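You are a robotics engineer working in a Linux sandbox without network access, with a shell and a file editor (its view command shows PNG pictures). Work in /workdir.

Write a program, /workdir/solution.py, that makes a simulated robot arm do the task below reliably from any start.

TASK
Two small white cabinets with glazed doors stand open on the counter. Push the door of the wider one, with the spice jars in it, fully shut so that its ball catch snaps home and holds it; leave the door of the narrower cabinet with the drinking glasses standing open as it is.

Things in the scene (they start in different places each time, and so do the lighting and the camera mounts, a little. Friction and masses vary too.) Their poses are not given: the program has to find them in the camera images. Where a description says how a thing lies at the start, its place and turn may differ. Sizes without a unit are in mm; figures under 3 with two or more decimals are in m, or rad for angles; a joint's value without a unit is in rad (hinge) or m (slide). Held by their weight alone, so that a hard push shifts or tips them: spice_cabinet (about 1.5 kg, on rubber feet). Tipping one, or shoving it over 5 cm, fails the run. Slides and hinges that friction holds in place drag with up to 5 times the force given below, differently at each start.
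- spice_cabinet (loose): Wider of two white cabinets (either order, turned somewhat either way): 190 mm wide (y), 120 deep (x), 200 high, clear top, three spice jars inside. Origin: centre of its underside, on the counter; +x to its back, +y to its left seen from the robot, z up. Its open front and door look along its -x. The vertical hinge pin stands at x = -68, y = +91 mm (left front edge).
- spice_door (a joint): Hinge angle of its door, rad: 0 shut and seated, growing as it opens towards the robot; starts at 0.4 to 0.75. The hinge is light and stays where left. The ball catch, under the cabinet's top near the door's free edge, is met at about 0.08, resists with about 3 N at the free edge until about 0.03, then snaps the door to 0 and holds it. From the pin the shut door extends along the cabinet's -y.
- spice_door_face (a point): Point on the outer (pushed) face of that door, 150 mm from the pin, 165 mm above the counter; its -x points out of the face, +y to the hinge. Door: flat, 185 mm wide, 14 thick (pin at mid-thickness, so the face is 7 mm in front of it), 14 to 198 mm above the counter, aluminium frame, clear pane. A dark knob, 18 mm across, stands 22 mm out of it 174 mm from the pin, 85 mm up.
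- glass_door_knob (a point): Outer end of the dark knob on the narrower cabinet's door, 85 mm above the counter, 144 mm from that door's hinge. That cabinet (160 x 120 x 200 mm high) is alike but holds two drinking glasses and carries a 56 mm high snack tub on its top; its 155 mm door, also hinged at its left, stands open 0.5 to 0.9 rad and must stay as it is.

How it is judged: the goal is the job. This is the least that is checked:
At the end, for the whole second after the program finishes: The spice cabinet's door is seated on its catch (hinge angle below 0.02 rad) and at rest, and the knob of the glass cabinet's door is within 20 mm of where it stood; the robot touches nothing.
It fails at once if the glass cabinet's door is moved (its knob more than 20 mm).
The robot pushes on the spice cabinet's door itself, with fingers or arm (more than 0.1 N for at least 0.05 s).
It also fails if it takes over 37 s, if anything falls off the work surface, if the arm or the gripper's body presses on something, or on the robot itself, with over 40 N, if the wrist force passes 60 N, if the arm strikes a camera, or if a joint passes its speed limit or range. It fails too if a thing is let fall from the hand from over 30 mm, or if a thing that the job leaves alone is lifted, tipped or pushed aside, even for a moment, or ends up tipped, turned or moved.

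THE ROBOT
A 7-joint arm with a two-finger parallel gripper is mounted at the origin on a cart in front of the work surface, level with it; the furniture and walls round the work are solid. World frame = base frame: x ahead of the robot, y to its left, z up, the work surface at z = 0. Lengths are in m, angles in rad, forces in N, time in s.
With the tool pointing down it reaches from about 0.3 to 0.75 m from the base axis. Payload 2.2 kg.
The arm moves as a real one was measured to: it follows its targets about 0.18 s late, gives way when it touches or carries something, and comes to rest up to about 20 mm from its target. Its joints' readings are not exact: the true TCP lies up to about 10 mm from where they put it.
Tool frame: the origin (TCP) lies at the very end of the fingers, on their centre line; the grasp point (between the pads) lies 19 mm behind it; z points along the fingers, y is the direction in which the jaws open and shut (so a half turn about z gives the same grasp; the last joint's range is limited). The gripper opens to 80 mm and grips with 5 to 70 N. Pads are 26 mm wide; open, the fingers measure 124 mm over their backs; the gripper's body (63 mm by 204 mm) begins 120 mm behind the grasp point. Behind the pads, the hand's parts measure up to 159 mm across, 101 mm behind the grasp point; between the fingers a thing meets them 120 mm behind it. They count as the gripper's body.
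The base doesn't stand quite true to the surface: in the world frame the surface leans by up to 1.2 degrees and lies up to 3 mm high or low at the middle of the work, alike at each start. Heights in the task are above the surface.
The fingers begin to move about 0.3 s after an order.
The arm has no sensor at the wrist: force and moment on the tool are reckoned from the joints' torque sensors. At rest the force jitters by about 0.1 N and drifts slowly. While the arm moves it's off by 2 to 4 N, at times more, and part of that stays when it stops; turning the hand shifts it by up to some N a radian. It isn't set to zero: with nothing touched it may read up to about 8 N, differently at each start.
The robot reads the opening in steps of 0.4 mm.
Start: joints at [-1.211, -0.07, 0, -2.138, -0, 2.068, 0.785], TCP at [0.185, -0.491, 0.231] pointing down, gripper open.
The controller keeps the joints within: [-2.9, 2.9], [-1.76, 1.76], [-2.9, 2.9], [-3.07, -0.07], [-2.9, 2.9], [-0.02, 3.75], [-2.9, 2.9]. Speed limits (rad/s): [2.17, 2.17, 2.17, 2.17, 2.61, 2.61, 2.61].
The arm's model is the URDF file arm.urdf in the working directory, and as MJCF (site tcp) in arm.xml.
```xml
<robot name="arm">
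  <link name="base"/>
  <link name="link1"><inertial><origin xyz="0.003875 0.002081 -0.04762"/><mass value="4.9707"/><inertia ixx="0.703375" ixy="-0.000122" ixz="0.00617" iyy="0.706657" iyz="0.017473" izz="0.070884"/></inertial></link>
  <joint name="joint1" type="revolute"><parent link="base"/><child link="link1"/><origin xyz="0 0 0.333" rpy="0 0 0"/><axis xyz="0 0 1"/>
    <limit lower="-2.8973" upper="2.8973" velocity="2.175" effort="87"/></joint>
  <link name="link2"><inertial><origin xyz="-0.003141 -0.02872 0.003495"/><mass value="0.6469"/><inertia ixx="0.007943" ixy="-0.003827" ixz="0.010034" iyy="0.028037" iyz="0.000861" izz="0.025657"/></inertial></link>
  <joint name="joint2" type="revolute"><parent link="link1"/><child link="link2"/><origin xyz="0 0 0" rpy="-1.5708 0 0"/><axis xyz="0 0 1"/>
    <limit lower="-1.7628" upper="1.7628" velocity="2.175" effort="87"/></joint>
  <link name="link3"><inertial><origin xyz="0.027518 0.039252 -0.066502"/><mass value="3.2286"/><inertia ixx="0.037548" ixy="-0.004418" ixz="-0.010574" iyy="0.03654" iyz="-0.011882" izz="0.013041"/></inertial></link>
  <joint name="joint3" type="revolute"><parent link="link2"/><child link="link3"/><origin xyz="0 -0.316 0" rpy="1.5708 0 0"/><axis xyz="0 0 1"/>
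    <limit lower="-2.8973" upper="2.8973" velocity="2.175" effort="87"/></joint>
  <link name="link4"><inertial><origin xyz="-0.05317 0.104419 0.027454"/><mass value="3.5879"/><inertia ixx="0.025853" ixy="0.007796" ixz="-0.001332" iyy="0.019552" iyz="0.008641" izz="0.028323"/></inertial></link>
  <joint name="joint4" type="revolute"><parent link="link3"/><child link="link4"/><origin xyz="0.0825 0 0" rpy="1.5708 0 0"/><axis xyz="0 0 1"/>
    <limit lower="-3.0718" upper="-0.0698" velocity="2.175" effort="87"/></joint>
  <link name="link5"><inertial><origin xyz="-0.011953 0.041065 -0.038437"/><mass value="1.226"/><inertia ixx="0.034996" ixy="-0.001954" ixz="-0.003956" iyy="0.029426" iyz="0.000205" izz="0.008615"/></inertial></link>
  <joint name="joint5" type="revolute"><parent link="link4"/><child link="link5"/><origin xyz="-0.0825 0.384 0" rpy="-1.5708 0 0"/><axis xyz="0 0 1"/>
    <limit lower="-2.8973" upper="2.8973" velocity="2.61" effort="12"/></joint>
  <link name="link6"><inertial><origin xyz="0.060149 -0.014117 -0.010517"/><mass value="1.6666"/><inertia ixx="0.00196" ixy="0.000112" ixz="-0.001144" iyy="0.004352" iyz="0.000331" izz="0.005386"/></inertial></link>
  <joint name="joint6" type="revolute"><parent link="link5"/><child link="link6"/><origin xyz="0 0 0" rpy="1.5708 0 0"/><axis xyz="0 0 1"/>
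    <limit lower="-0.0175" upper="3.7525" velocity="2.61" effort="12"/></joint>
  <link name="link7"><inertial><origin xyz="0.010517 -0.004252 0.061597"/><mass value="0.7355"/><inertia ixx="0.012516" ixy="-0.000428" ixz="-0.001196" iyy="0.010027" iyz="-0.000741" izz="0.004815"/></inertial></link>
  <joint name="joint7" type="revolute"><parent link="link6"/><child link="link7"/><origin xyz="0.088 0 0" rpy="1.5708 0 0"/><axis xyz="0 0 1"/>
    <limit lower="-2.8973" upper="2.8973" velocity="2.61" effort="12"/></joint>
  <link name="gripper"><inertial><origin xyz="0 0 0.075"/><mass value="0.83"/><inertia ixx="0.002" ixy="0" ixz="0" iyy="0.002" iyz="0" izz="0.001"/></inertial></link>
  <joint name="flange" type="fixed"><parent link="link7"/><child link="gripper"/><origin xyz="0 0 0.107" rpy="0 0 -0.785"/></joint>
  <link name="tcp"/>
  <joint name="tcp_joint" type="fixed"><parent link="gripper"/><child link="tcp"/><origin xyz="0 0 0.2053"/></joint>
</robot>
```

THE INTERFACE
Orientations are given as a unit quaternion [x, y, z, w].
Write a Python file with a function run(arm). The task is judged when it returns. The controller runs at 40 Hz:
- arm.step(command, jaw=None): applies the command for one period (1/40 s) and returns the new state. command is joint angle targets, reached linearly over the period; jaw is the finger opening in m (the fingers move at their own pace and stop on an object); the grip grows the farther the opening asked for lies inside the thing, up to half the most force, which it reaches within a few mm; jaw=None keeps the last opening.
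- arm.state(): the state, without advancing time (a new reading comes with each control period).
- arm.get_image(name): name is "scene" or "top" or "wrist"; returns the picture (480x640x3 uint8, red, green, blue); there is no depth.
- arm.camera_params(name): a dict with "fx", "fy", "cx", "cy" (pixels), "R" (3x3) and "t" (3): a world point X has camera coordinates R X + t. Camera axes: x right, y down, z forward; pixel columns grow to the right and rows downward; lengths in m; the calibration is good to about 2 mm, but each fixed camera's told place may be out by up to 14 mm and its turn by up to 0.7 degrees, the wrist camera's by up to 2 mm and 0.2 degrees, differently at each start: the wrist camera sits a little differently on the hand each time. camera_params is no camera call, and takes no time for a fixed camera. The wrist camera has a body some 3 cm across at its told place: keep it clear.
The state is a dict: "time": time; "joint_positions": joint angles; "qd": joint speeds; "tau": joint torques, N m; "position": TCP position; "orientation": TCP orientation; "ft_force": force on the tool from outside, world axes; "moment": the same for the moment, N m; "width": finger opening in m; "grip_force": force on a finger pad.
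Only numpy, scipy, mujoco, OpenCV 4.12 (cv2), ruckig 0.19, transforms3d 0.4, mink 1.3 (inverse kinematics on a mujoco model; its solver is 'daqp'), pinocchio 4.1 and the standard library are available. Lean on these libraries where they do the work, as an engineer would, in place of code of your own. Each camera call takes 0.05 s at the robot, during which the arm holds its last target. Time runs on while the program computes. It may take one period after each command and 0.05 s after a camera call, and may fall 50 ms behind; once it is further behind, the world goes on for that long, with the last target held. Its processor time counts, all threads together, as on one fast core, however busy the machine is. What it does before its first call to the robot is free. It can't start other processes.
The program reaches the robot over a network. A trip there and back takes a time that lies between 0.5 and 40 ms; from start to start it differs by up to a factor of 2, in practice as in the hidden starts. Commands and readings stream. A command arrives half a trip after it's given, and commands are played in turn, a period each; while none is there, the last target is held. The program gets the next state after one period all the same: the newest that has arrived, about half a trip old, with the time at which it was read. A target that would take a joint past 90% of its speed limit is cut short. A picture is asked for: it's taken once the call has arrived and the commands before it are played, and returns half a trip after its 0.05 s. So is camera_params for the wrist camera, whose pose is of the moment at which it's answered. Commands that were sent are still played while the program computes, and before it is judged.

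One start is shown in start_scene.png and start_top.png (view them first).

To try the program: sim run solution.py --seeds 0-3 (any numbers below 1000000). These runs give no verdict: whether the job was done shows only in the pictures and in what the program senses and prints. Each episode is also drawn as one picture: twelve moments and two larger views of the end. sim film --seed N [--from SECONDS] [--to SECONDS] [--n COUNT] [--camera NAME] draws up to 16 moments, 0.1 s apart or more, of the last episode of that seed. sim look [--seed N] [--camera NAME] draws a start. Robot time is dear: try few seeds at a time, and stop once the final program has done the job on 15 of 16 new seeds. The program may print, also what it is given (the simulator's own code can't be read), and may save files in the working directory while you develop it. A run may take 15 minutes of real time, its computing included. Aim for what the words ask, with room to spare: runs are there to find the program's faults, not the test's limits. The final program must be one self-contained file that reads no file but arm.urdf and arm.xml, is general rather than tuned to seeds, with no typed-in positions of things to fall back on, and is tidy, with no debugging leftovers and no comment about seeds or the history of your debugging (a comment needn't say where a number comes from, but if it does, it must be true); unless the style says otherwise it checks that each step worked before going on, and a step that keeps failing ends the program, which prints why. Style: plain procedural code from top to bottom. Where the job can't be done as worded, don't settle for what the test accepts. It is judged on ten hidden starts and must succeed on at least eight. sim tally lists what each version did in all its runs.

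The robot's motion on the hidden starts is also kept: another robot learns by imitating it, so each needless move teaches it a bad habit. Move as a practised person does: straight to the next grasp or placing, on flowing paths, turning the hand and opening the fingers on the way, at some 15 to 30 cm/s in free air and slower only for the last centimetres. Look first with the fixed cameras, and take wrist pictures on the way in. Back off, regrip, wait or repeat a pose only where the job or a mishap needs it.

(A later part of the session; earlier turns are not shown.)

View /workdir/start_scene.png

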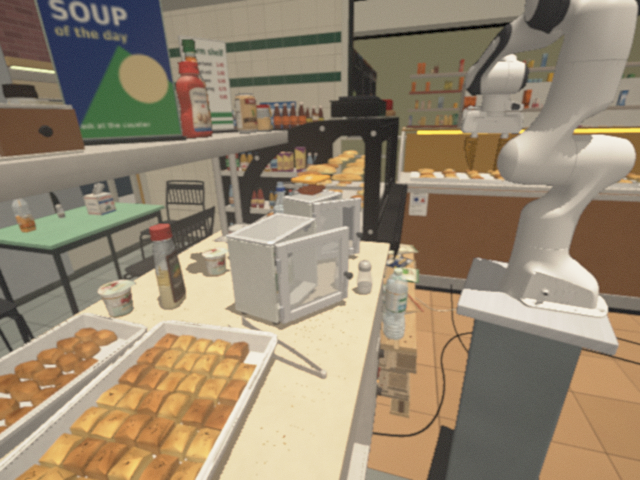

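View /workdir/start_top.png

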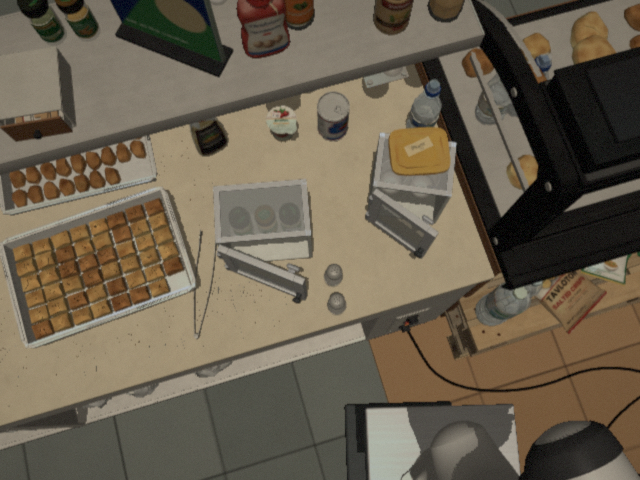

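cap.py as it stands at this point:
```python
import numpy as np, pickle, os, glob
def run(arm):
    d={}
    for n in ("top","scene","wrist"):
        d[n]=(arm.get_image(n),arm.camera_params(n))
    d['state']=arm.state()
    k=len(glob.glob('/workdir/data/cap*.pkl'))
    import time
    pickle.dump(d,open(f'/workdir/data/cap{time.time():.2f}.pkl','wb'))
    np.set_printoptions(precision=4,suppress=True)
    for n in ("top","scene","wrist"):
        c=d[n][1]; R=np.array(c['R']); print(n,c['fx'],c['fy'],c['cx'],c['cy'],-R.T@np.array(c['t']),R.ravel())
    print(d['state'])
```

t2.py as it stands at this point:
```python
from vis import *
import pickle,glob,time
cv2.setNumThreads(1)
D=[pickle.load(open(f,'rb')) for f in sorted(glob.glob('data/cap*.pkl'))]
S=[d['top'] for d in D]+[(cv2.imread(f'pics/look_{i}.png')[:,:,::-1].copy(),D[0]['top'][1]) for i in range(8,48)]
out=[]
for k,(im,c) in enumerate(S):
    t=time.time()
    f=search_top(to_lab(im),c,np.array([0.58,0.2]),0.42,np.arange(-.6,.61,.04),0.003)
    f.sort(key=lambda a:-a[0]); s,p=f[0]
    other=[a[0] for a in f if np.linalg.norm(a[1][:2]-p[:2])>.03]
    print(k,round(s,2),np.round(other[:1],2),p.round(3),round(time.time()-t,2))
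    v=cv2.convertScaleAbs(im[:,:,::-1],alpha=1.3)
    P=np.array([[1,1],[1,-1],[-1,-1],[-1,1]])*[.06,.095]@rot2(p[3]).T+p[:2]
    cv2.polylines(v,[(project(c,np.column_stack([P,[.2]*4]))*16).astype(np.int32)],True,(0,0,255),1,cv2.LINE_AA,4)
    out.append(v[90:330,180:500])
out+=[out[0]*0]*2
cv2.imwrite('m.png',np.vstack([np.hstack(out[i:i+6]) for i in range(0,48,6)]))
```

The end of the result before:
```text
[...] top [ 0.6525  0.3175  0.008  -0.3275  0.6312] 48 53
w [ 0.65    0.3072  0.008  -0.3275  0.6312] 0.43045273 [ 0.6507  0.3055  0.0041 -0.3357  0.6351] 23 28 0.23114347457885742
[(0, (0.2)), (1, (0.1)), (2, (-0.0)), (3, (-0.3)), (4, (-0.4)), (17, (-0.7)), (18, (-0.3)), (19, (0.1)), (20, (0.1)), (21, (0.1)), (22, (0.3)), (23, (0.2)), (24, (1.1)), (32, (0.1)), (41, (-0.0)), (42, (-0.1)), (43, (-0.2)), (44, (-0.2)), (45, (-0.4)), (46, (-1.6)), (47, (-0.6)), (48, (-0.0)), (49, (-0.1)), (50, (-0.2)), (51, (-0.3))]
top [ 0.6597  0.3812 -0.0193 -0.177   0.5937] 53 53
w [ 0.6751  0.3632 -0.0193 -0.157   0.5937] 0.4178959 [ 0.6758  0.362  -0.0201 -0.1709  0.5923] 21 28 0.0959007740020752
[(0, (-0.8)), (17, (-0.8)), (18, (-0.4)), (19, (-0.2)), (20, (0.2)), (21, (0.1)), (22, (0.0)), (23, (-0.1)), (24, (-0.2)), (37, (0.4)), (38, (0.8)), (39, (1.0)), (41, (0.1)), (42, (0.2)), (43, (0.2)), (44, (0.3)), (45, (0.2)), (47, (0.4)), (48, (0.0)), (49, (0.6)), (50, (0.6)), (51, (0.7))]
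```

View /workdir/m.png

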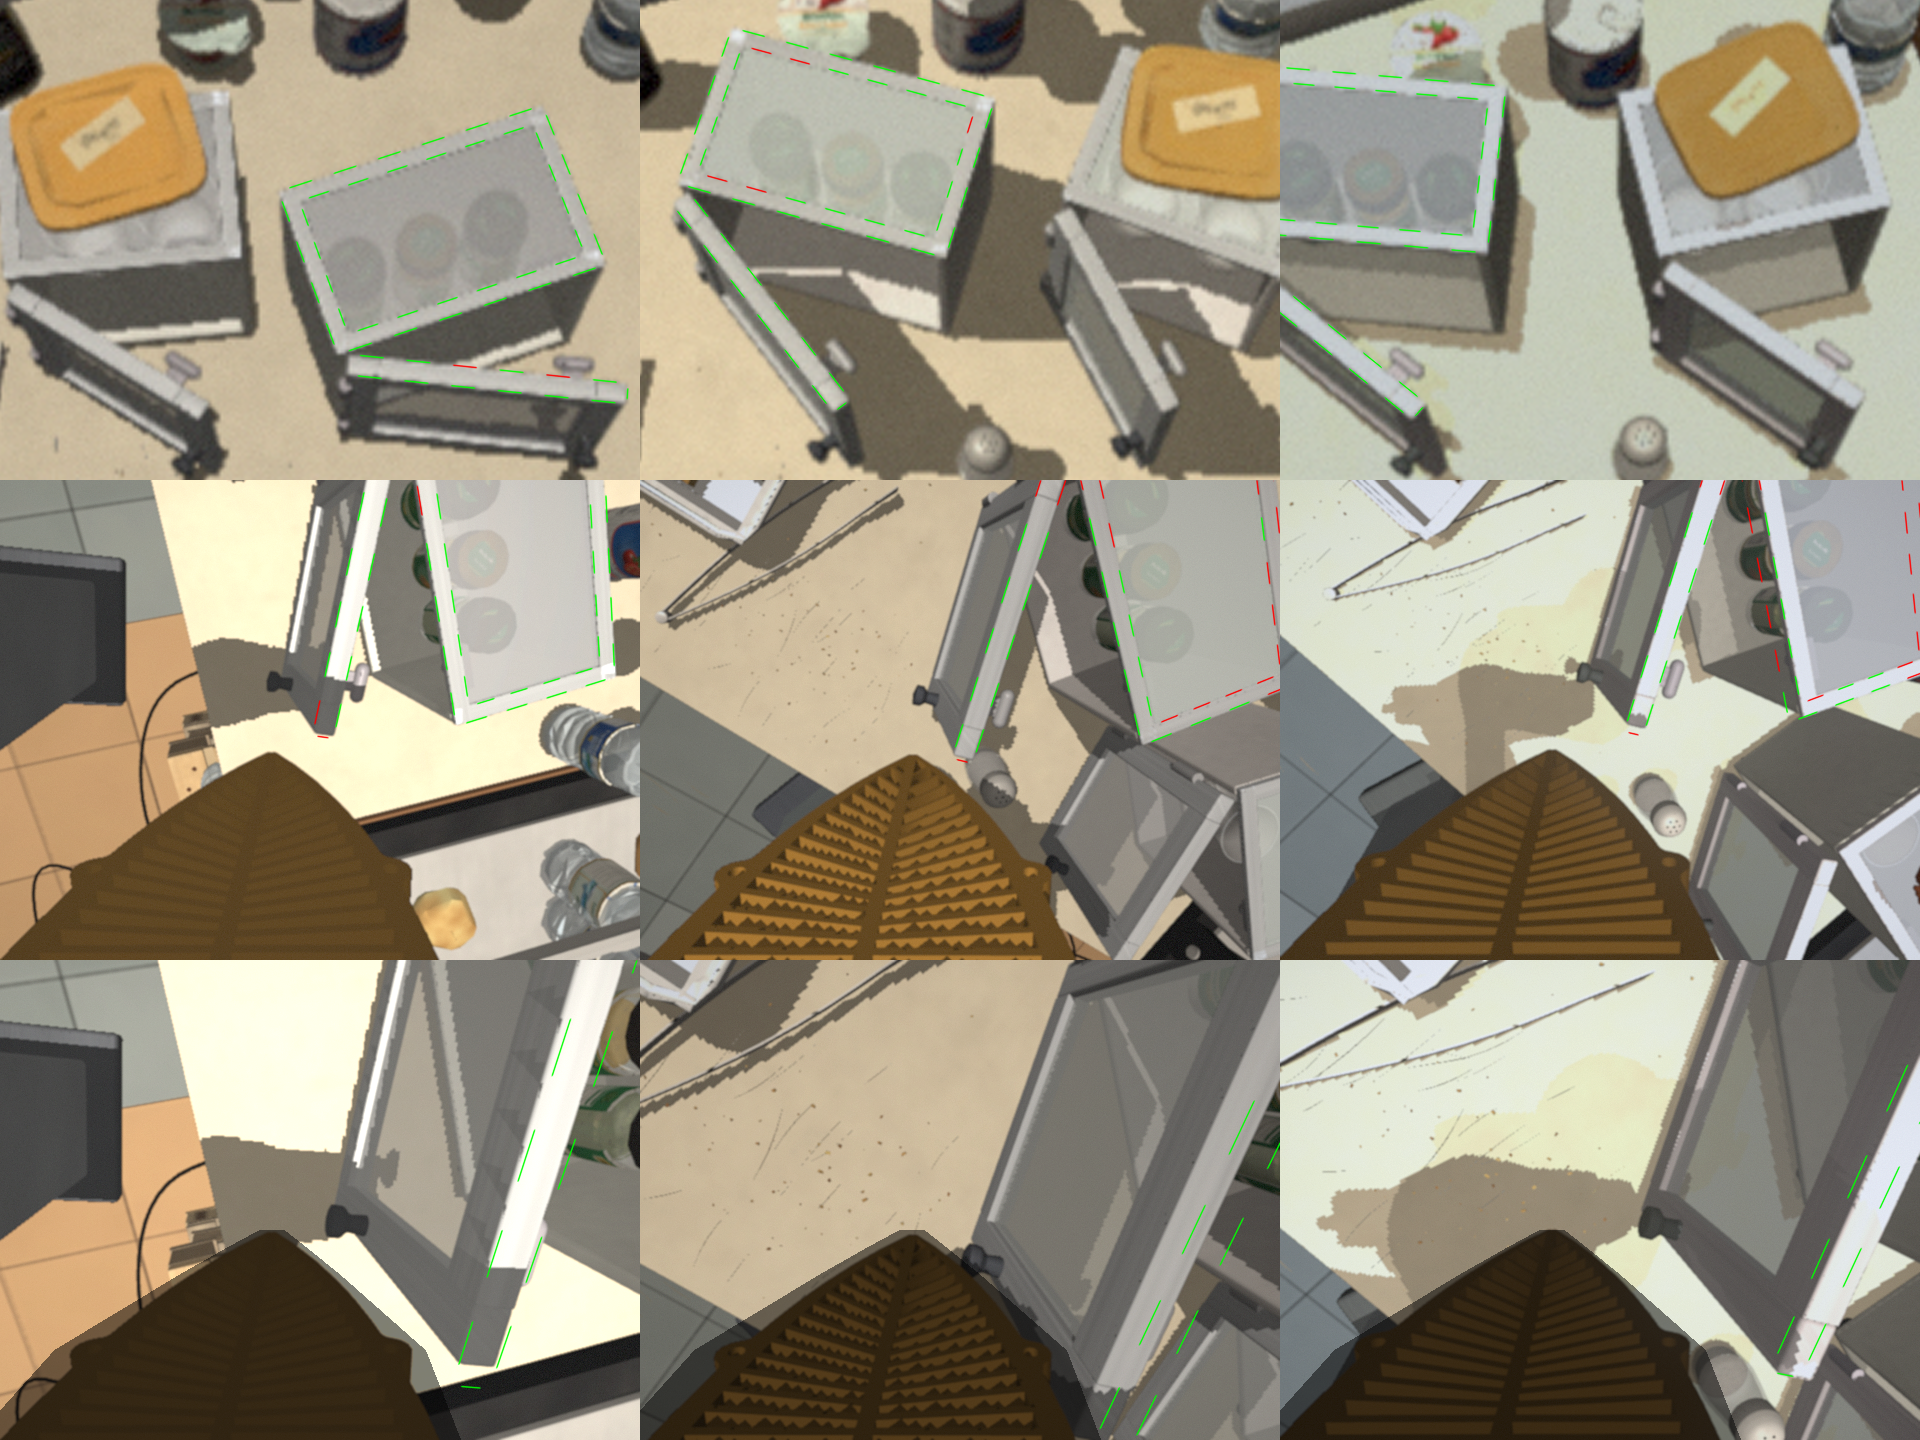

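```bash
cd /workdir; cat > t7.py <<'E'
import pickle,glob,numpy as np
np.set_printoptions(precision=3,suppress=True,linewidth=200)
for f in sorted(glob.glob('data/mot*.pkl')):
    L=pickle.load(open(f,'rb'))
    t=np.array([s['time'] for p,q,s in L['s']]);qc=np.array([q for p,q,s in L['s']]);q=np.array([s['joint_positions'] for p,q,s in L['s']]);qd=np.array([s['qd'] for p,q,s in L['s']])
    print(f,np.unique(np.diff(t).round(3)), q.min(0),q.max(0))
    for j in range(7):
        A=np.c_[qd[:,j],np.tanh(qd[:,j]/.01),np.ones(len(t)),np.gradient(qd[:,j],t)]; m=abs(qd[:,j])>.02
        if m.sum()<10: continue
        x=np.linalg.lstsq(A[m],(qc-q)[m,j],rcond=None)[0]; print(j,x,(A@x-(qc-q)[:,j])[m].std().round(4))
E
python t7.py
```

```text
data/mot1799220960.00.pkl [0.025 0.092] [-1.211 -0.761 -0.    -2.825 -0.025  1.809 -0.746] [ 0.119 -0.07   0.008 -2.141  0.014  2.581  0.785]
0 [ 0.182 -0.071  0.074  0.014] 0.0016
1 [ 0.221  0.016 -0.011  0.027] 0.0083
3 [0.208 0.02  0.008 0.023] 0.0119
4 [ 0.175  0.018 -0.001  0.011] 0.0009
5 [0.178 0.008 0.001 0.015] 0.008
6 [ 0.196  0.012 -0.015  0.012] 0.0035
data/mot1799220964.13.pkl [0.025 0.092] [-1.211 -0.746 -0.    -2.56  -0.241  1.814  0.593] [ 0.772  0.197  0.008 -1.864  0.003  2.265  0.785]
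0 [ 0.19  -0.201  0.202  0.011] 0.0016
1 [ 0.26   0.004 -0.009  0.031] 0.011
3 [0.228 0.02  0.01  0.023] 0.0064
4 [ 0.166 -0.045 -0.063  0.023] 0.0025
5 [ 0.234 -0.004 -0.005  0.013] 0.0085
6 [ 0.166  0.026 -0.003  0.008] 0.005
data/mot1799220966.57.pkl [0.025 0.092] [-1.211 -0.746 -0.    -2.56  -0.241  1.814  0.542] [ 0.799  0.194  0.008 -1.864  0.003  2.306  0.785]
0 [ 0.189 -0.222  0.222  0.011] 0.0016
1 [ 0.261  0.004 -0.009  0.031] 0.0109
3 [0.229 0.02  0.01  0.023] 0.0064
4 [ 0.157 -0.004 -0.024  0.022] 0.0027
5 [ 0.234 -0.004 -0.005  0.013] 0.0087
6 [ 0.188  0.023 -0.003  0.008] 0.0054
```

```bash
cd /workdir; cat > solution.py <<'E'
"""Push the spice cabinet's door shut onto its ball catch.

The top camera finds the cabinet and its door, wrist pictures taken on the way in correct that,
and the shut fingers push the door round its hinge. A last wrist picture checks that it is seated.

A cabinet pose is [x, y, z, yaw, door angle]. A hand pose is [x, y, z, heading].
"""
from types import SimpleNamespace

import cv2
import mink
import mujoco
import numpy as np
from scipy.interpolate import CubicSpline
from scipy.optimize import least_squares
from scipy.spatial.transform import Rotation

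# The spice cabinet.
CAB_DEPTH, CAB_WIDTH, CAB_HEIGHT, RIM = 0.120, 0.190, 0.200, 0.011
PIN = np.array([-0.068, 0.091])
DOOR_REACH, DOOR_HALF, DOOR_TOP = 0.183, 0.007, 0.198
SEATED = 0.02

# The push: on the door's frame above the knob. Far from the pin and low, it does not tip the cabinet.
PUSH_RADIUS, PUSH_HEIGHT = 0.168, 0.135
CHECK_ANGLE = 0.13      # last picture, just before the catch
END_ANGLE = 0.008       # past the angle at which the catch snaps, short of shoving the cabinet
LOOK_HEIGHT = 0.31
SWING_RADIUS = 0.32     # the hand swings round close to the base, clear of the furniture
CREEP_SPEED = 0.025
BUMP_FORCE = 15.0
ATTEMPTS = 3

# The arm. The shut fingers form a wedge, given as (half thickness, distance behind the TCP).
DT, LAG = 0.025, 0.2
WEDGE = np.array([[0.002, 0.0], [0.012, 0.022], [0.022, 0.044], [0.028, 0.064], [0.040, 0.086], [0.040, 0.120]])
FINGER_HALF_WIDTH = 0.013


class StepFailed(Exception):
    pass


# ---------------------------------------------------------------- geometry

def rot2(angle):
    return np.array([[np.cos(angle), -np.sin(angle)], [np.sin(angle), np.cos(angle)]])


def top_edges():
    """Short pieces of the edges on top of cabinet and door, each with the white surface on its left."""
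    pieces, on_door = [], []

    def add(corners, counts, door):
        for a, b, count in zip(corners, np.roll(corners, -1, axis=0), counts):
            points = np.linspace(a, b, count + 1)
            pieces.extend(zip(points, points[1:]))
            on_door.extend([door] * count)

    square = np.array([[-1, 1], [-1, -1], [1, -1], [1, 1]])
    half = np.array([CAB_DEPTH, CAB_WIDTH]) / 2
    add(square * half, (8, 4, 6, 4), False)
    add(square[::-1] * (half - RIM), (6, 4, 8, 4), False)
    add(square * [DOOR_HALF, DOOR_REACH / 2] - [0, DOOR_REACH / 2], (8, 1, 8), True)
    return np.array(pieces), np.array(on_door)


PIECES, ON_DOOR = top_edges()


def edges_in_world(cabinet):
    local = np.where(ON_DOOR[:, None, None], PIN + PIECES @ rot2(-cabinet[4]).T, PIECES)
    ends = np.empty((len(PIECES), 2, 3))
    ends[..., :2] = cabinet[:2] + local @ rot2(cabinet[3]).T
    ends[..., 2] = cabinet[2] + np.where(ON_DOOR, DOOR_TOP, CAB_HEIGHT)[:, None]
    return ends


def hand_tilt(position):
    """The fingers slant forward so that their tip leads, as far as the folded elbow allows."""
    slant = np.interp(np.hypot(*position[:2]), [0.36, 0.50], [0.08, 0.52])
    return slant * np.interp(position[2], [0.16, LOOK_HEIGHT], [1.0, 0.6])


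def hand_rotation(heading, tilt):
    """Jaws along the heading, camera on the left: the hand's narrow side faces the neighbours."""
    return Rotation.from_euler("ZYZ", [heading, np.pi - tilt, np.pi / 2]).as_matrix()


def at_door(cabinet, angle, gap=0.0, height=PUSH_HEIGHT):
    """Hand pose with the fingers `gap` in front of the door when it stands at `angle`."""
    normal = rot2(cabinet[3] - angle)[:, 0]
    face = cabinet[:2] + rot2(cabinet[3]) @ (PIN + rot2(-angle) @ [-DOOR_HALF, -PUSH_RADIUS])
    tilt = hand_tilt([*face, PUSH_HEIGHT])
    beside_door = WEDGE[WEDGE[:, 1] < 0.07]
    lead = (beside_door @ [np.cos(tilt), -np.sin(tilt)]).max() + FINGER_HALF_WIDTH * np.sin(angle / 2)
    return np.r_[face - (gap + lead) * normal, cabinet[2] + height, cabinet[3] - angle / 2]


def in_cabinet_frame(cabinet, position):
    return rot2(-cabinet[3]) @ (position[:2] - cabinet[:2])


# ---------------------------------------------------------------- vision

def intrinsics(cam):
    return np.array([[cam["fx"], 0, cam["cx"]], [0, cam["fy"], cam["cy"]], [0, 0, 1]])


def project(cam, points):
    p = (points @ np.asarray(cam["R"]).T + cam["t"]) @ intrinsics(cam).T
    return p[..., :2] / np.maximum(p[..., 2:], 1e-3)


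def to_lab(image):
    """Lightness and stretched colour, so that white also stands out from the pale counter."""
    lab = cv2.cvtColor(image, cv2.COLOR_RGB2Lab).astype(np.float32)
    return cv2.transform(lab, np.float32([[1, 0, 0, 0], [0, 2, 0, -256], [0, 0, 2, -256]]))


def grey_rectangles(lab, cam):
    """For each yaw, the place within reach that looks most like the cabinet's top, best first."""
    cell, size = 0.003, 281
    centre = np.array([0.58, 0.15, CAB_HEIGHT])
    rows, cols = round(CAB_DEPTH / 2 / cell), round(CAB_WIDTH / 2 / cell)
    R, add_channels = np.asarray(cam["R"]), np.ones((1, 3), np.float32)
    found = []
    for yaw in np.arange(-0.75, 0.76, 0.05):
        axes = np.vstack([rot2(yaw), [0, 0]]) * cell
        corner = centre - size // 2 * axes.sum(axis=1)
        warp = intrinsics(cam) @ np.column_stack([R @ axes[:, 1], R @ axes[:, 0], R @ corner + cam["t"]])
        plan = cv2.warpPerspective(lab, warp, (size, size), flags=cv2.INTER_LINEAR | cv2.WARP_INVERSE_MAP)
        gx = np.sqrt(cv2.transform(cv2.Sobel(plan, cv2.CV_32F, 0, 1) ** 2, add_channels))
        gy = np.sqrt(cv2.transform(cv2.Sobel(plan, cv2.CV_32F, 1, 0) ** 2, add_channels))
        norm = cv2.magnitude(gx, gy) + 40
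        long_side = cv2.blur(np.maximum(gx - 2 * gy, 0) / norm, (2 * cols + 1, 1))[:, cols:-cols]
        short_side = cv2.blur(np.maximum(gy - 2 * gx, 0) / norm, (1, 2 * rows + 1))[rows:-rows]
        sides = long_side[2 * rows:] * long_side[:-2 * rows] * short_side[:, 2 * cols:] * short_side[:, :-2 * cols]
        tint = cv2.blur(cv2.magnitude(plan[..., 1], plan[..., 2]), (2 * cols - 11, 2 * rows - 7))
        score = np.abs(sides) ** 0.25 / (1 + (tint[rows:-rows, cols:-cols] / 40) ** 4)
        i, j = np.unravel_index(score.argmax(), score.shape)
        found.append((score[i, j], np.r_[(corner + axes @ [i + rows, j + cols])[:2], 0.0, yaw, 0.0]))
    return [pose for _, pose in sorted(found, key=lambda item: -item[0])]


def edge_profiles(lab, cam, cabinet, reach):
    """Contrast across each edge piece, NaN where unseen, and the piece's shift in pixels per pose change."""
    ends = project(cam, edges_in_world(cabinet))
    along = ends[:, 1] - ends[:, 0]
    normal = along[:, ::-1] * [1, -1] / np.linalg.norm(along, axis=1, keepdims=True)
    moved = np.stack([project(cam, edges_in_world(cabinet + 1e-4 * axis)) for axis in np.eye(5)], axis=1)
    jacobian = np.einsum("pkc,pc->pk", (moved - ends[:, None]).mean(axis=2), normal) / 1e-4
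    span = int(min(np.abs(jacobian * reach).sum(axis=1).max(), 120)) + 3
    points = ends[:, None, 0] + np.linspace(0.1, 0.9, 8)[:, None] * along[:, None]
    pixels = points[:, :, None] + np.arange(-span - 1, span + 2)[:, None] * normal[:, None, None]
    values = cv2.remap(lab, pixels.reshape(len(ends), -1, 2).astype(np.float32), None, cv2.INTER_LINEAR,
                       borderValue=(np.nan,) * 3).reshape(*pixels.shape[:3], 3).mean(axis=1)
    step = values[:, 2:] - values[:, :-2]
    contrast = np.linalg.norm(step, axis=-1)
    return contrast / (contrast + 12) * np.where(step[..., 0] > 0, 1.0, 0.5), contrast, jacobian, span


def best_on_grid(lab, cam, cabinet, reach, counts):
    """The pose within `reach` of the given one whose edges lie best on the picture's, and its score."""
    strength, _, jacobian, span = edge_profiles(lab, cam, cabinet, reach)
    seen = ~np.isnan(strength).all(axis=1)
    if not seen.any():
        return cabinet, 0.0
    strength = cv2.dilate(np.nan_to_num(strength[seen], nan=0.2).astype(np.float32), np.ones((1, 3)))
    steps = [np.linspace(-r, r, count) for r, count in zip(reach, counts)]
    grid = np.stack(np.meshgrid(*steps), axis=-1).reshape(-1, 5).astype(np.float32)
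    score = np.zeros(len(grid), np.float32)
    for profile, row in zip(strength, jacobian[seen].astype(np.float32)):
        score += profile.take((grid @ row + (span + 0.5)).astype(np.intp), mode="clip")
    return cabinet + grid[score.argmax()], score.max() / len(strength)


def fit_edges(lab, cam, cabinet, prior, spread):
    """Least-squares fit to the nearest edges. Also tells whether enough of door and cabinet matched."""
    for window in (0.004, 0.003, 0.002):
        strength, contrast, jacobian, span = edge_profiles(lab, cam, cabinet, np.array([window, window, 0, 0, 0]))
        scale = np.hypot(jacobian[:, 0], jacobian[:, 1])
        offsets = np.arange(-span, span + 1)
        near = np.abs(offsets) <= np.maximum(window * scale, 1.5)[:, None]
        seen = ~(np.isnan(contrast) & near).any(axis=1)
        peaks = near & (contrast > np.roll(contrast, 1, axis=1)) & (contrast >= np.roll(contrast, -1, axis=1))
        piece, k = np.arange(len(peaks)), np.where(peaks, strength, 0).argmax(axis=1).clip(1, 2 * span - 1)
        used = seen & peaks[piece, k] & (contrast[piece, k] > 3)
        piece, k = piece[used], k[used]
        left, mid, right = (contrast[piece, k + i] for i in (-1, 0, 1))
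        shift = offsets[k] + 0.5 * (left - right) / (left - 2 * mid + right)
        weight = strength[piece, k] / np.maximum(0.0004 * scale[piece], 0.3)
        A = np.vstack([jacobian[piece] * weight[:, None], np.diag(1 / spread)])
        b = np.r_[shift * weight, (prior - cabinet) / spread]
        change = least_squares(lambda d: A @ d - b, np.zeros(5), lambda d: A, loss="soft_l1", x_scale=spread,
                               max_nfev=12).x
        cabinet = cabinet + change
    matched = np.zeros(len(PIECES), bool)
    matched[piece] = np.abs(jacobian[piece] @ change - shift) < np.maximum(0.001 * scale[piece], 0.7)
    trusted = all((matched & part).sum() >= max(3, 0.4 * (seen & part).sum()) for part in (ON_DOOR, ~ON_DOOR))
    return cabinet, trusted


def find_cabinet(arm):
    """The spice cabinet from the top camera: the only one with a bare 190 x 120 mm top, with its door."""
    for _ in range(ATTEMPTS):
        lab, cam = to_lab(arm.get_image("top")), arm.camera_params("top")
        options = []
        for rectangle in grey_rectangles(lab, cam)[:5]:
            for angle in (0.40, 0.52, 0.64, 0.76):
                options.append(best_on_grid(lab, cam, rectangle + [0, 0, 0, 0, angle],
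                                            [0.003, 0.003, 0, 0.03, 0.06], (3, 3, 1, 5, 9)))
        guess = max(options, key=lambda option: option[1])[0]
        cabinet, trusted = fit_edges(lab, cam, guess, guess, np.array([0.01, 0.01, 0.004, 0.05, 0.05]))
        if trusted:
            return cabinet * [1, 1, 0, 1, 1]
    raise StepFailed("the top camera does not show the spice cabinet with its door open")


def wrist_picture(rig):
    """A wrist picture with the fingers blanked, the camera's pose when it was taken, and the TCP then."""
    before = rig.arm.state()
    lab = to_lab(rig.arm.get_image("wrist"))
    after = rig.arm.state()
    share = np.clip(1 - 0.05 / max(after["time"] - before["time"], 0.05), 0, 1)
    rig.measured.update((1 - share) * np.array(before["joint_positions"]) + share * np.array(after["joint_positions"]))
    tcp = rig.measured.get_transform_frame_to_world("tcp", "site").as_matrix()
    view = rig.mount @ np.linalg.inv(tcp)
    cam = dict(rig.wrist, R=view[:3, :3], t=view[:3, 3])
    corners = np.array([[x, side * (half + 0.003), -back] for half, back in WEDGE for side in (-1, 1)
                        for x in (-FINGER_HALF_WIDTH, FINGER_HALF_WIDTH)])
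    outline = project(cam, corners @ tcp[:3, :3].T + tcp[:3, 3]).astype(np.int32)
    cv2.fillConvexPoly(lab, cv2.convexHull(outline), (np.nan,) * 3)
    return lab, cam, tcp[:3, 3]


def look_from_above(rig, cabinet):
    """Corrects the top camera's estimate, which may be some centimetres out."""
    lab, cam, _ = wrist_picture(rig)
    guess, _ = best_on_grid(lab, cam, cabinet, [0.039, 0.039, 0.012, 0.02, 0.02], (33, 33, 5, 3, 3))
    return fit_edges(lab, cam, guess, cabinet, np.array([0.02, 0.02, 0.006, 0.02, 0.02]))


def look_at_gap(rig, cabinet, angle, slack):
    """Measures the nearly shut door, expected within `slack` of `angle`. Also gives the TCP at that moment."""
    lab, cam, tcp = wrist_picture(rig)
    prior = np.r_[cabinet[:4], angle]
    guess, _ = best_on_grid(lab, cam, prior, [0.009, 0.009, 0.009, 0, slack], (13, 13, 7, 1, 25))
    return *fit_edges(lab, cam, guess, prior, np.array([0.005, 0.005, 0.005, 0.015, 0.1])), tcp


# ---------------------------------------------------------------- motion

def connect(arm):
    """Everything the motion and the wrist pictures keep between steps."""
    model = mujoco.MjModel.from_xml_path("arm.xml")
    rig = SimpleNamespace(arm=arm, planned=mink.Configuration(model), measured=mink.Configuration(model),
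                          hand_task=mink.FrameTask("tcp", "site", 1.0, 0.3),
                          posture=mink.PostureTask(model, [1e-3, 1e-3, 2e-2, 1e-3, 1e-3, 1e-3, 1e-3]),
                          limits=[mink.ConfigurationLimit(model, min_distance_from_limits=0.08)])
    rig.wrist, rig.state = arm.camera_params("wrist"), arm.state()
    joints = np.array(rig.state["joint_positions"])
    rig.planned.update(joints)
    rig.posture.set_target(joints)
    tcp = rig.planned.get_transform_frame_to_world("tcp", "site").as_matrix()
    rig.mount = np.vstack([np.column_stack([rig.wrist["R"], rig.wrist["t"]]), [0, 0, 0, 1]]) @ tcp
    rig.hand, rig.speed = np.r_[tcp[:3, 3], np.arctan2(tcp[1, 1], tcp[0, 1])], np.zeros(4)
    rig.expected, rig.trim = joints, np.zeros(7)
    rig.free_force = np.array(rig.state["ft_force"])
    return rig


def command(rig, hand, tilt):
    """One control period. A PI term on the joints takes out the arm's sag and friction."""
    rotation = mink.SO3.from_matrix(hand_rotation(hand[3], tilt))
    rig.hand_task.set_target(mink.SE3.from_rotation_and_translation(rotation, hand[:3]))
    for _ in range(2):
        velocity = mink.solve_ik(rig.planned, [rig.hand_task, rig.posture], DT, "daqp", 1e-6, limits=rig.limits)
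        rig.planned.integrate_inplace(velocity, DT)
    error = np.clip(rig.expected - rig.state["joint_positions"], -0.04, 0.04)
    rig.trim = np.clip(rig.trim + 4.0 * DT * error, -0.06, 0.06)
    state = rig.arm.step(rig.planned.q + rig.trim + 0.7 * error, jaw=0.0)
    elapsed = state["time"] - rig.state["time"]
    rig.expected = rig.expected + (1 - np.exp(-elapsed / LAG)) * (rig.planned.q - rig.expected)
    rig.state, rig.hand = state, hand


def bumped(rig):
    return np.linalg.norm(rig.state["ft_force"] - rig.free_force) > BUMP_FORCE


def glide(rig, poses, speeds, end_speed=(0, 0, 0, 0), from_upright=False):
    """Carries on from the present pose and speed through the hand poses, each stretch at its mean speed."""
    poses = np.array([rig.hand, *poses])
    stretches = np.linalg.norm(np.diff(poses[:, :3], axis=0), axis=1) / speeds
    times = np.r_[0, np.cumsum(np.maximum(np.round(stretches / DT), 2) * DT)]
    path = CubicSpline(times, poses, bc_type=((1, rig.speed), (1, end_speed)))
    for t in np.arange(DT, times[-1] + DT / 2, DT):
        hand = path(t)
        tilt = hand_tilt(poses[-1]) * (t / times[-1]) ** 2 if from_upright else hand_tilt(hand)
        command(rig, hand, tilt)
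        if bumped(rig):
            for back in np.linspace(t, max(t - 0.6, 0), 30):
                command(rig, path(back), tilt)
            raise StepFailed("the hand ran into something")
    rig.speed = np.array(end_speed, float)


def creep_velocity(cabinet):
    return np.r_[CREEP_SPEED * rot2(cabinet[3])[:, 0], 0, 0]


# ---------------------------------------------------------------- the job

def approach(rig, cabinet):
    """Swings round to above the door and returns the cabinet as the wrist camera sees it."""
    above = at_door(cabinet, cabinet[4], 0.02, LOOK_HEIGHT)
    bearing = (np.arctan2(rig.hand[1], rig.hand[0]) + np.arctan2(above[1], above[0])) / 2
    via = np.r_[SWING_RADIUS * rot2(bearing)[:, 0], LOOK_HEIGHT, (rig.hand[3] + above[3]) / 2]
    glide(rig, [via, above], [0.22, 0.22], (0, 0, -0.07, 0), from_upright=True)
    for _ in range(ATTEMPTS):
        seen, trusted = look_from_above(rig, cabinet)
        if trusted:
            return seen
        glide(rig, [rig.hand + [0, 0, 0.025, 0]], [0.05])
    raise StepFailed("the wrist camera does not find the door where the top camera saw it")


def swing_door(rig, cabinet):
    """Comes down in front of the door and takes it round to just before the catch."""
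    angle = max(cabinet[4], CHECK_ANGLE + 0.03)
    arc = np.linspace(angle, CHECK_ANGLE, 2 + int((angle - CHECK_ANGLE) / 0.15))
    poses = [at_door(cabinet, angle, 0.022, PUSH_HEIGHT + 0.03), *(at_door(cabinet, a) for a in arc)]
    speeds = [0.16, 0.10, *np.interp(arc[1:], [CHECK_ANGLE, 0.35], [0.05, 0.08])]
    glide(rig, poses, speeds, creep_velocity(cabinet))


def press_home(rig, cabinet, extra):
    """Measures what is left of the gap and pushes that far, through the catch. Returns the cabinet as seen."""
    seen, trusted, tcp = look_at_gap(rig, cabinet, CHECK_ANGLE, 0.08)
    if trusted:
        cabinet = seen
    goal = at_door(cabinet, END_ANGLE, -extra)
    goal[2] = rig.hand[2]
    depth = in_cabinet_frame(cabinet, goal)[0]
    start, length = rig.hand, np.linalg.norm(goal[:3] - rig.hand[:3])
    for travel in np.arange(0, length + 0.012, CREEP_SPEED * DT)[1:]:
        hand = start + (goal - start) * travel / length
        command(rig, hand, hand_tilt(hand))
        if in_cabinet_frame(cabinet, rig.state["position"])[0] > depth - 0.002 or bumped(rig):
            break
    return cabinet


def withdraw(rig, cabinet):
    """Takes the hand back and up from the door."""
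    rig.speed = -creep_velocity(cabinet)
    glide(rig, [at_door(cabinet, 0.0, 0.045, PUSH_HEIGHT + 0.06)], [0.11])
    for _ in range(8):
        command(rig, rig.hand, hand_tilt(rig.hand))


def measure_door(rig, cabinet):
    for _ in range(ATTEMPTS):
        seen, trusted, _ = look_at_gap(rig, cabinet, 0.05, 0.07)
        if trusted:
            return seen
        glide(rig, [rig.hand + [0, 0, 0.03, 0]], [0.06])
    raise StepFailed("the wrist camera cannot make out whether the door is shut")


def shut_door(arm):
    cabinet = find_cabinet(arm)
    rig = connect(arm)
    cabinet = approach(rig, cabinet)
    print(f"spice cabinet at ({cabinet[0]:.3f}, {cabinet[1]:.3f}), yaw {cabinet[3]:.2f}, door {cabinet[4]:.2f} rad")
    for attempt in range(ATTEMPTS):
        swing_door(rig, cabinet)
        cabinet = press_home(rig, cabinet, 0.003 * attempt)
        withdraw(rig, cabinet)
        cabinet = measure_door(rig, cabinet)
        print(f"push {attempt + 1}: door at {cabinet[4]:.3f} rad")
        if cabinet[4] < SEATED:
            return
    raise StepFailed("the door does not stay on its catch")


def run(arm):
    cv2.setNumThreads(1)
    try:
        shut_door(arm)
    except StepFailed as reason:
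        print(f"stopped: {reason}")
E
cat > dev.py <<'E'

import pickle, time as _t
LOG={'s':[],'fits':[],'img':[]}
_cmd,_fit,_run=command,fit_edges,run
def command(rig,hand,tilt):
    _cmd(rig,hand,tilt); LOG['s'].append((hand.copy(),tilt,rig.planned.q.copy(),rig.expected.copy(),rig.state))
_wp=wrist_picture
def wrist_picture(rig):
    r=_wp(rig); LOG['tcp']=r[2]; return r
def fit_edges(lab,cam,cabinet,prior,spread):
    r=_fit(lab,cam,cabinet,prior,spread)
    LOG['fits'].append(dict(img=LOG['img'][-1],cam=cam,guess=cabinet,prior=prior,out=r,n=len(LOG['s']),tcp=LOG.get('tcp'),mask=np.isnan(lab[...,0]))); return r
class P:
    def __init__(s,a): s.a=a
    def __getattr__(s,n): return getattr(s.a,n)
    def get_image(s,n):
        i=s.a.get_image(n); LOG['img'].append(i); return i
def run(arm):
    _run(P(arm))
    n=f'/workdir/data/run{_t.time():.2f}.pkl'; print(n)
    pickle.dump(LOG,open(n,'wb'))
E
cat > util.py <<'E'
from solution import *
import pickle,glob,time
np.set_printoptions(precision=4,suppress=True,linewidth=200)
cv2.setNumThreads(1)
def draw(im,cam,pose,k=1,col=(0,255,0)):
    v=cv2.resize(cv2.convertScaleAbs(im[:,:,::-1],alpha=1.2),None,fx=k,fy=k,interpolation=cv2.INTER_CUBIC)
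    for i,e in enumerate((project(cam,edges_in_world(pose))+.5)*k-.5):
        a,b=e[0]*.75+e[1]*.25,e[0]*.25+e[1]*.75
        cv2.line(v,tuple((a*16).astype(int).tolist()),tuple((b*16).astype(int).tolist()),col,1,cv2.LINE_AA,4)
    return v
class Fake:
    def __init__(s,im,c): s.im,s.c=im,c
    def get_image(s,n): return s.im
    def camera_params(s,n): return s.c
E
cat > t8.py <<'E'
from util import *
import solution as S
D=[pickle.load(open(f,'rb')) for f in sorted(glob.glob('data/cap*.pkl'))]
SS=[d['top'] for d in D]+[(cv2.imread(f'pics/look_{i}.png')[:,:,::-1].copy(),D[0]['top'][1]) for i in range(8,48)]
out=[];poses=[]
for k,(im,c) in enumerate(SS):
    t=time.time()
    try: p=find_cabinet(Fake(im,c))
    except StepFailed: print('FAIL',k); p=np.zeros(5)
    print(k,p,round(time.time()-t,2)); poses.append(p)
    out.append(draw(im,c,p,col=(0,0,255))[90:330,180:500])
np.save('poses.npy',poses)
out+=[out[0]*0]*2
cv2.imwrite('m.png',np.vstack([np.hstack(out[i:i+6]) for i in range(0,48,6)]))
for f in sorted(glob.glob('data/mot*.pkl')):
    L=pickle.load(open(f,'rb')); p=find_cabinet(Fake(*L['top'])); im,c,s=L['pics'][0]
    S.wrist_picture=lambda r:(to_lab(im),c,None)
    t=time.time(); print(p,look_from_above(None,p),time.time()-t)
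E
OMP_NUM_THREADS=1 python t8.py
```

View /workdir/m.png

```text
0 [ 0.6212  0.2752  0.     -0.3209  0.7297] 0.89
1 [0.5791 0.152  0.     0.3351 0.4418] 0.54
2 [ 0.5787  0.0809 -0.     -0.1199  0.4111] 0.46
3 [ 0.6528  0.3175  0.     -0.324   0.6339] 0.4
4 [ 0.659   0.3809 -0.     -0.1754  0.5941] 0.52
5 [ 0.5702  0.1617 -0.     -0.2523  0.7558] 0.55
6 [ 0.6046  0.3721 -0.     -0.1986  0.4708] 0.49
7 [ 0.6198  0.1698 -0.      0.0231  0.4799] 0.5
8 [ 0.565   0.2848 -0.     -0.1475  0.4888] 0.47
9 [ 0.6427  0.107  -0.     -0.0902  0.5567] 0.51
10 [ 0.6649  0.3396  0.     -0.1065  0.6948] 0.46
11 [ 0.6798  0.3991 -0.      0.0202  0.5062] 0.53
12 [ 0.6498  0.118  -0.      0.1381  0.4129] 0.51
13 [ 0.5776  0.338  -0.      0.1154  0.6921] 0.52
14 [ 0.6512  0.2697 -0.     -0.4469  0.6217] 0.52
15 [ 0.6585  0.1471 -0.      0.2092  0.746 ] 0.46
16 [ 0.6353  0.1567 -0.     -0.0273  0.5573] 0.47
17 [ 0.573   0.2499  0.     -0.2892  0.4705] 0.41
18 [ 0.644   0.3887 -0.     -0.2311  0.6573] 0.49
19 [ 0.6642  0.2977 -0.      0.0315  0.656 ] 0.48
20 [ 0.5667  0.1399 -0.      0.4545  0.4399] 0.46
21 [ 0.61    0.1243 -0.      0.2569  0.5514] 0.47
22 [ 0.5158  0.4008 -0.      0.5738  0.5784] 0.56
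23 [ 0.6728  0.2658 -0.     -0.166   0.5989] 0.48
24 [ 0.6838  0.0947 -0.     -0.0432  0.707 ] 0.42
25 [ 0.595   0.39   -0.      0.2654  0.7478] 0.45
26 [ 0.6914  0.3697 -0.      0.1048  0.6322] 0.53
27 [ 0.6853  0.3356 -0.      0.1861  0.4098] 0.43
28 [ 0.6426  0.3638 -0.     -0.1403  0.7307] 0.47
29 [ 0.6529  0.1905 -0.      0.3001  0.7101] 0.43
30 [ 0.5819  0.0467 -0.     -0.1581  0.5214] 0.45
31 [ 0.6369  0.2407 -0.     -0.5414  0.4442] 0.5
32 [0.6294 0.4447 0.     0.2821 0.4469] 0.47
33 [0.6373 0.3414 0.     0.3775 0.4234] 0.42
34 [0.6912 0.1393 0.     0.1213 0.5495] 0.47
35 [0.6302 0.0558 0.     0.2276 0.4987] 0.54
36 [ 0.6825  0.1077 -0.      0.296   0.4031] 0.49
37 [ 0.6334  0.2711 -0.     -0.1744  0.7135] 0.48
38 [ 0.7025  0.1236 -0.     -0.      0.5063] 0.42
39 [ 0.6159  0.3068 -0.      0.1184  0.6174] 0.51
40 [ 0.5788  0.0885 -0.      0.3342  0.5237] 0.59
41 [ 0.6169  0.3637 -0.      0.567   0.6098] 0.47
42 [ 0.5897  0.3431 -0.      0.2231  0.6871] 0.45
43 [ 0.5725  0.2815 -0.      0.3729  0.5769] 0.41
44 [ 0.6686  0.3323 -0.     -0.0511  0.6296] 0.45
45 [ 0.5931  0.3277 -0.     -0.1724  0.6728] 0.68
[0.5791 0.152  0.     0.3351 0.4418] (array([ 0.5827,  0.1498, -0.0012,  0.3362,  0.4512]), True) 0.06253576278686523
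[ 0.6528  0.3175  0.     -0.324   0.6339] (array([ 0.6503,  0.3064,  0.0057, -0.3363,  0.631 ]), True) 0.061920166015625
[ 0.659   0.3809 -0.     -0.1754  0.5941] (array([ 0.6753,  0.3741,  0.0047, -0.1711,  0.5897]), True) 0.06939172744750977
```

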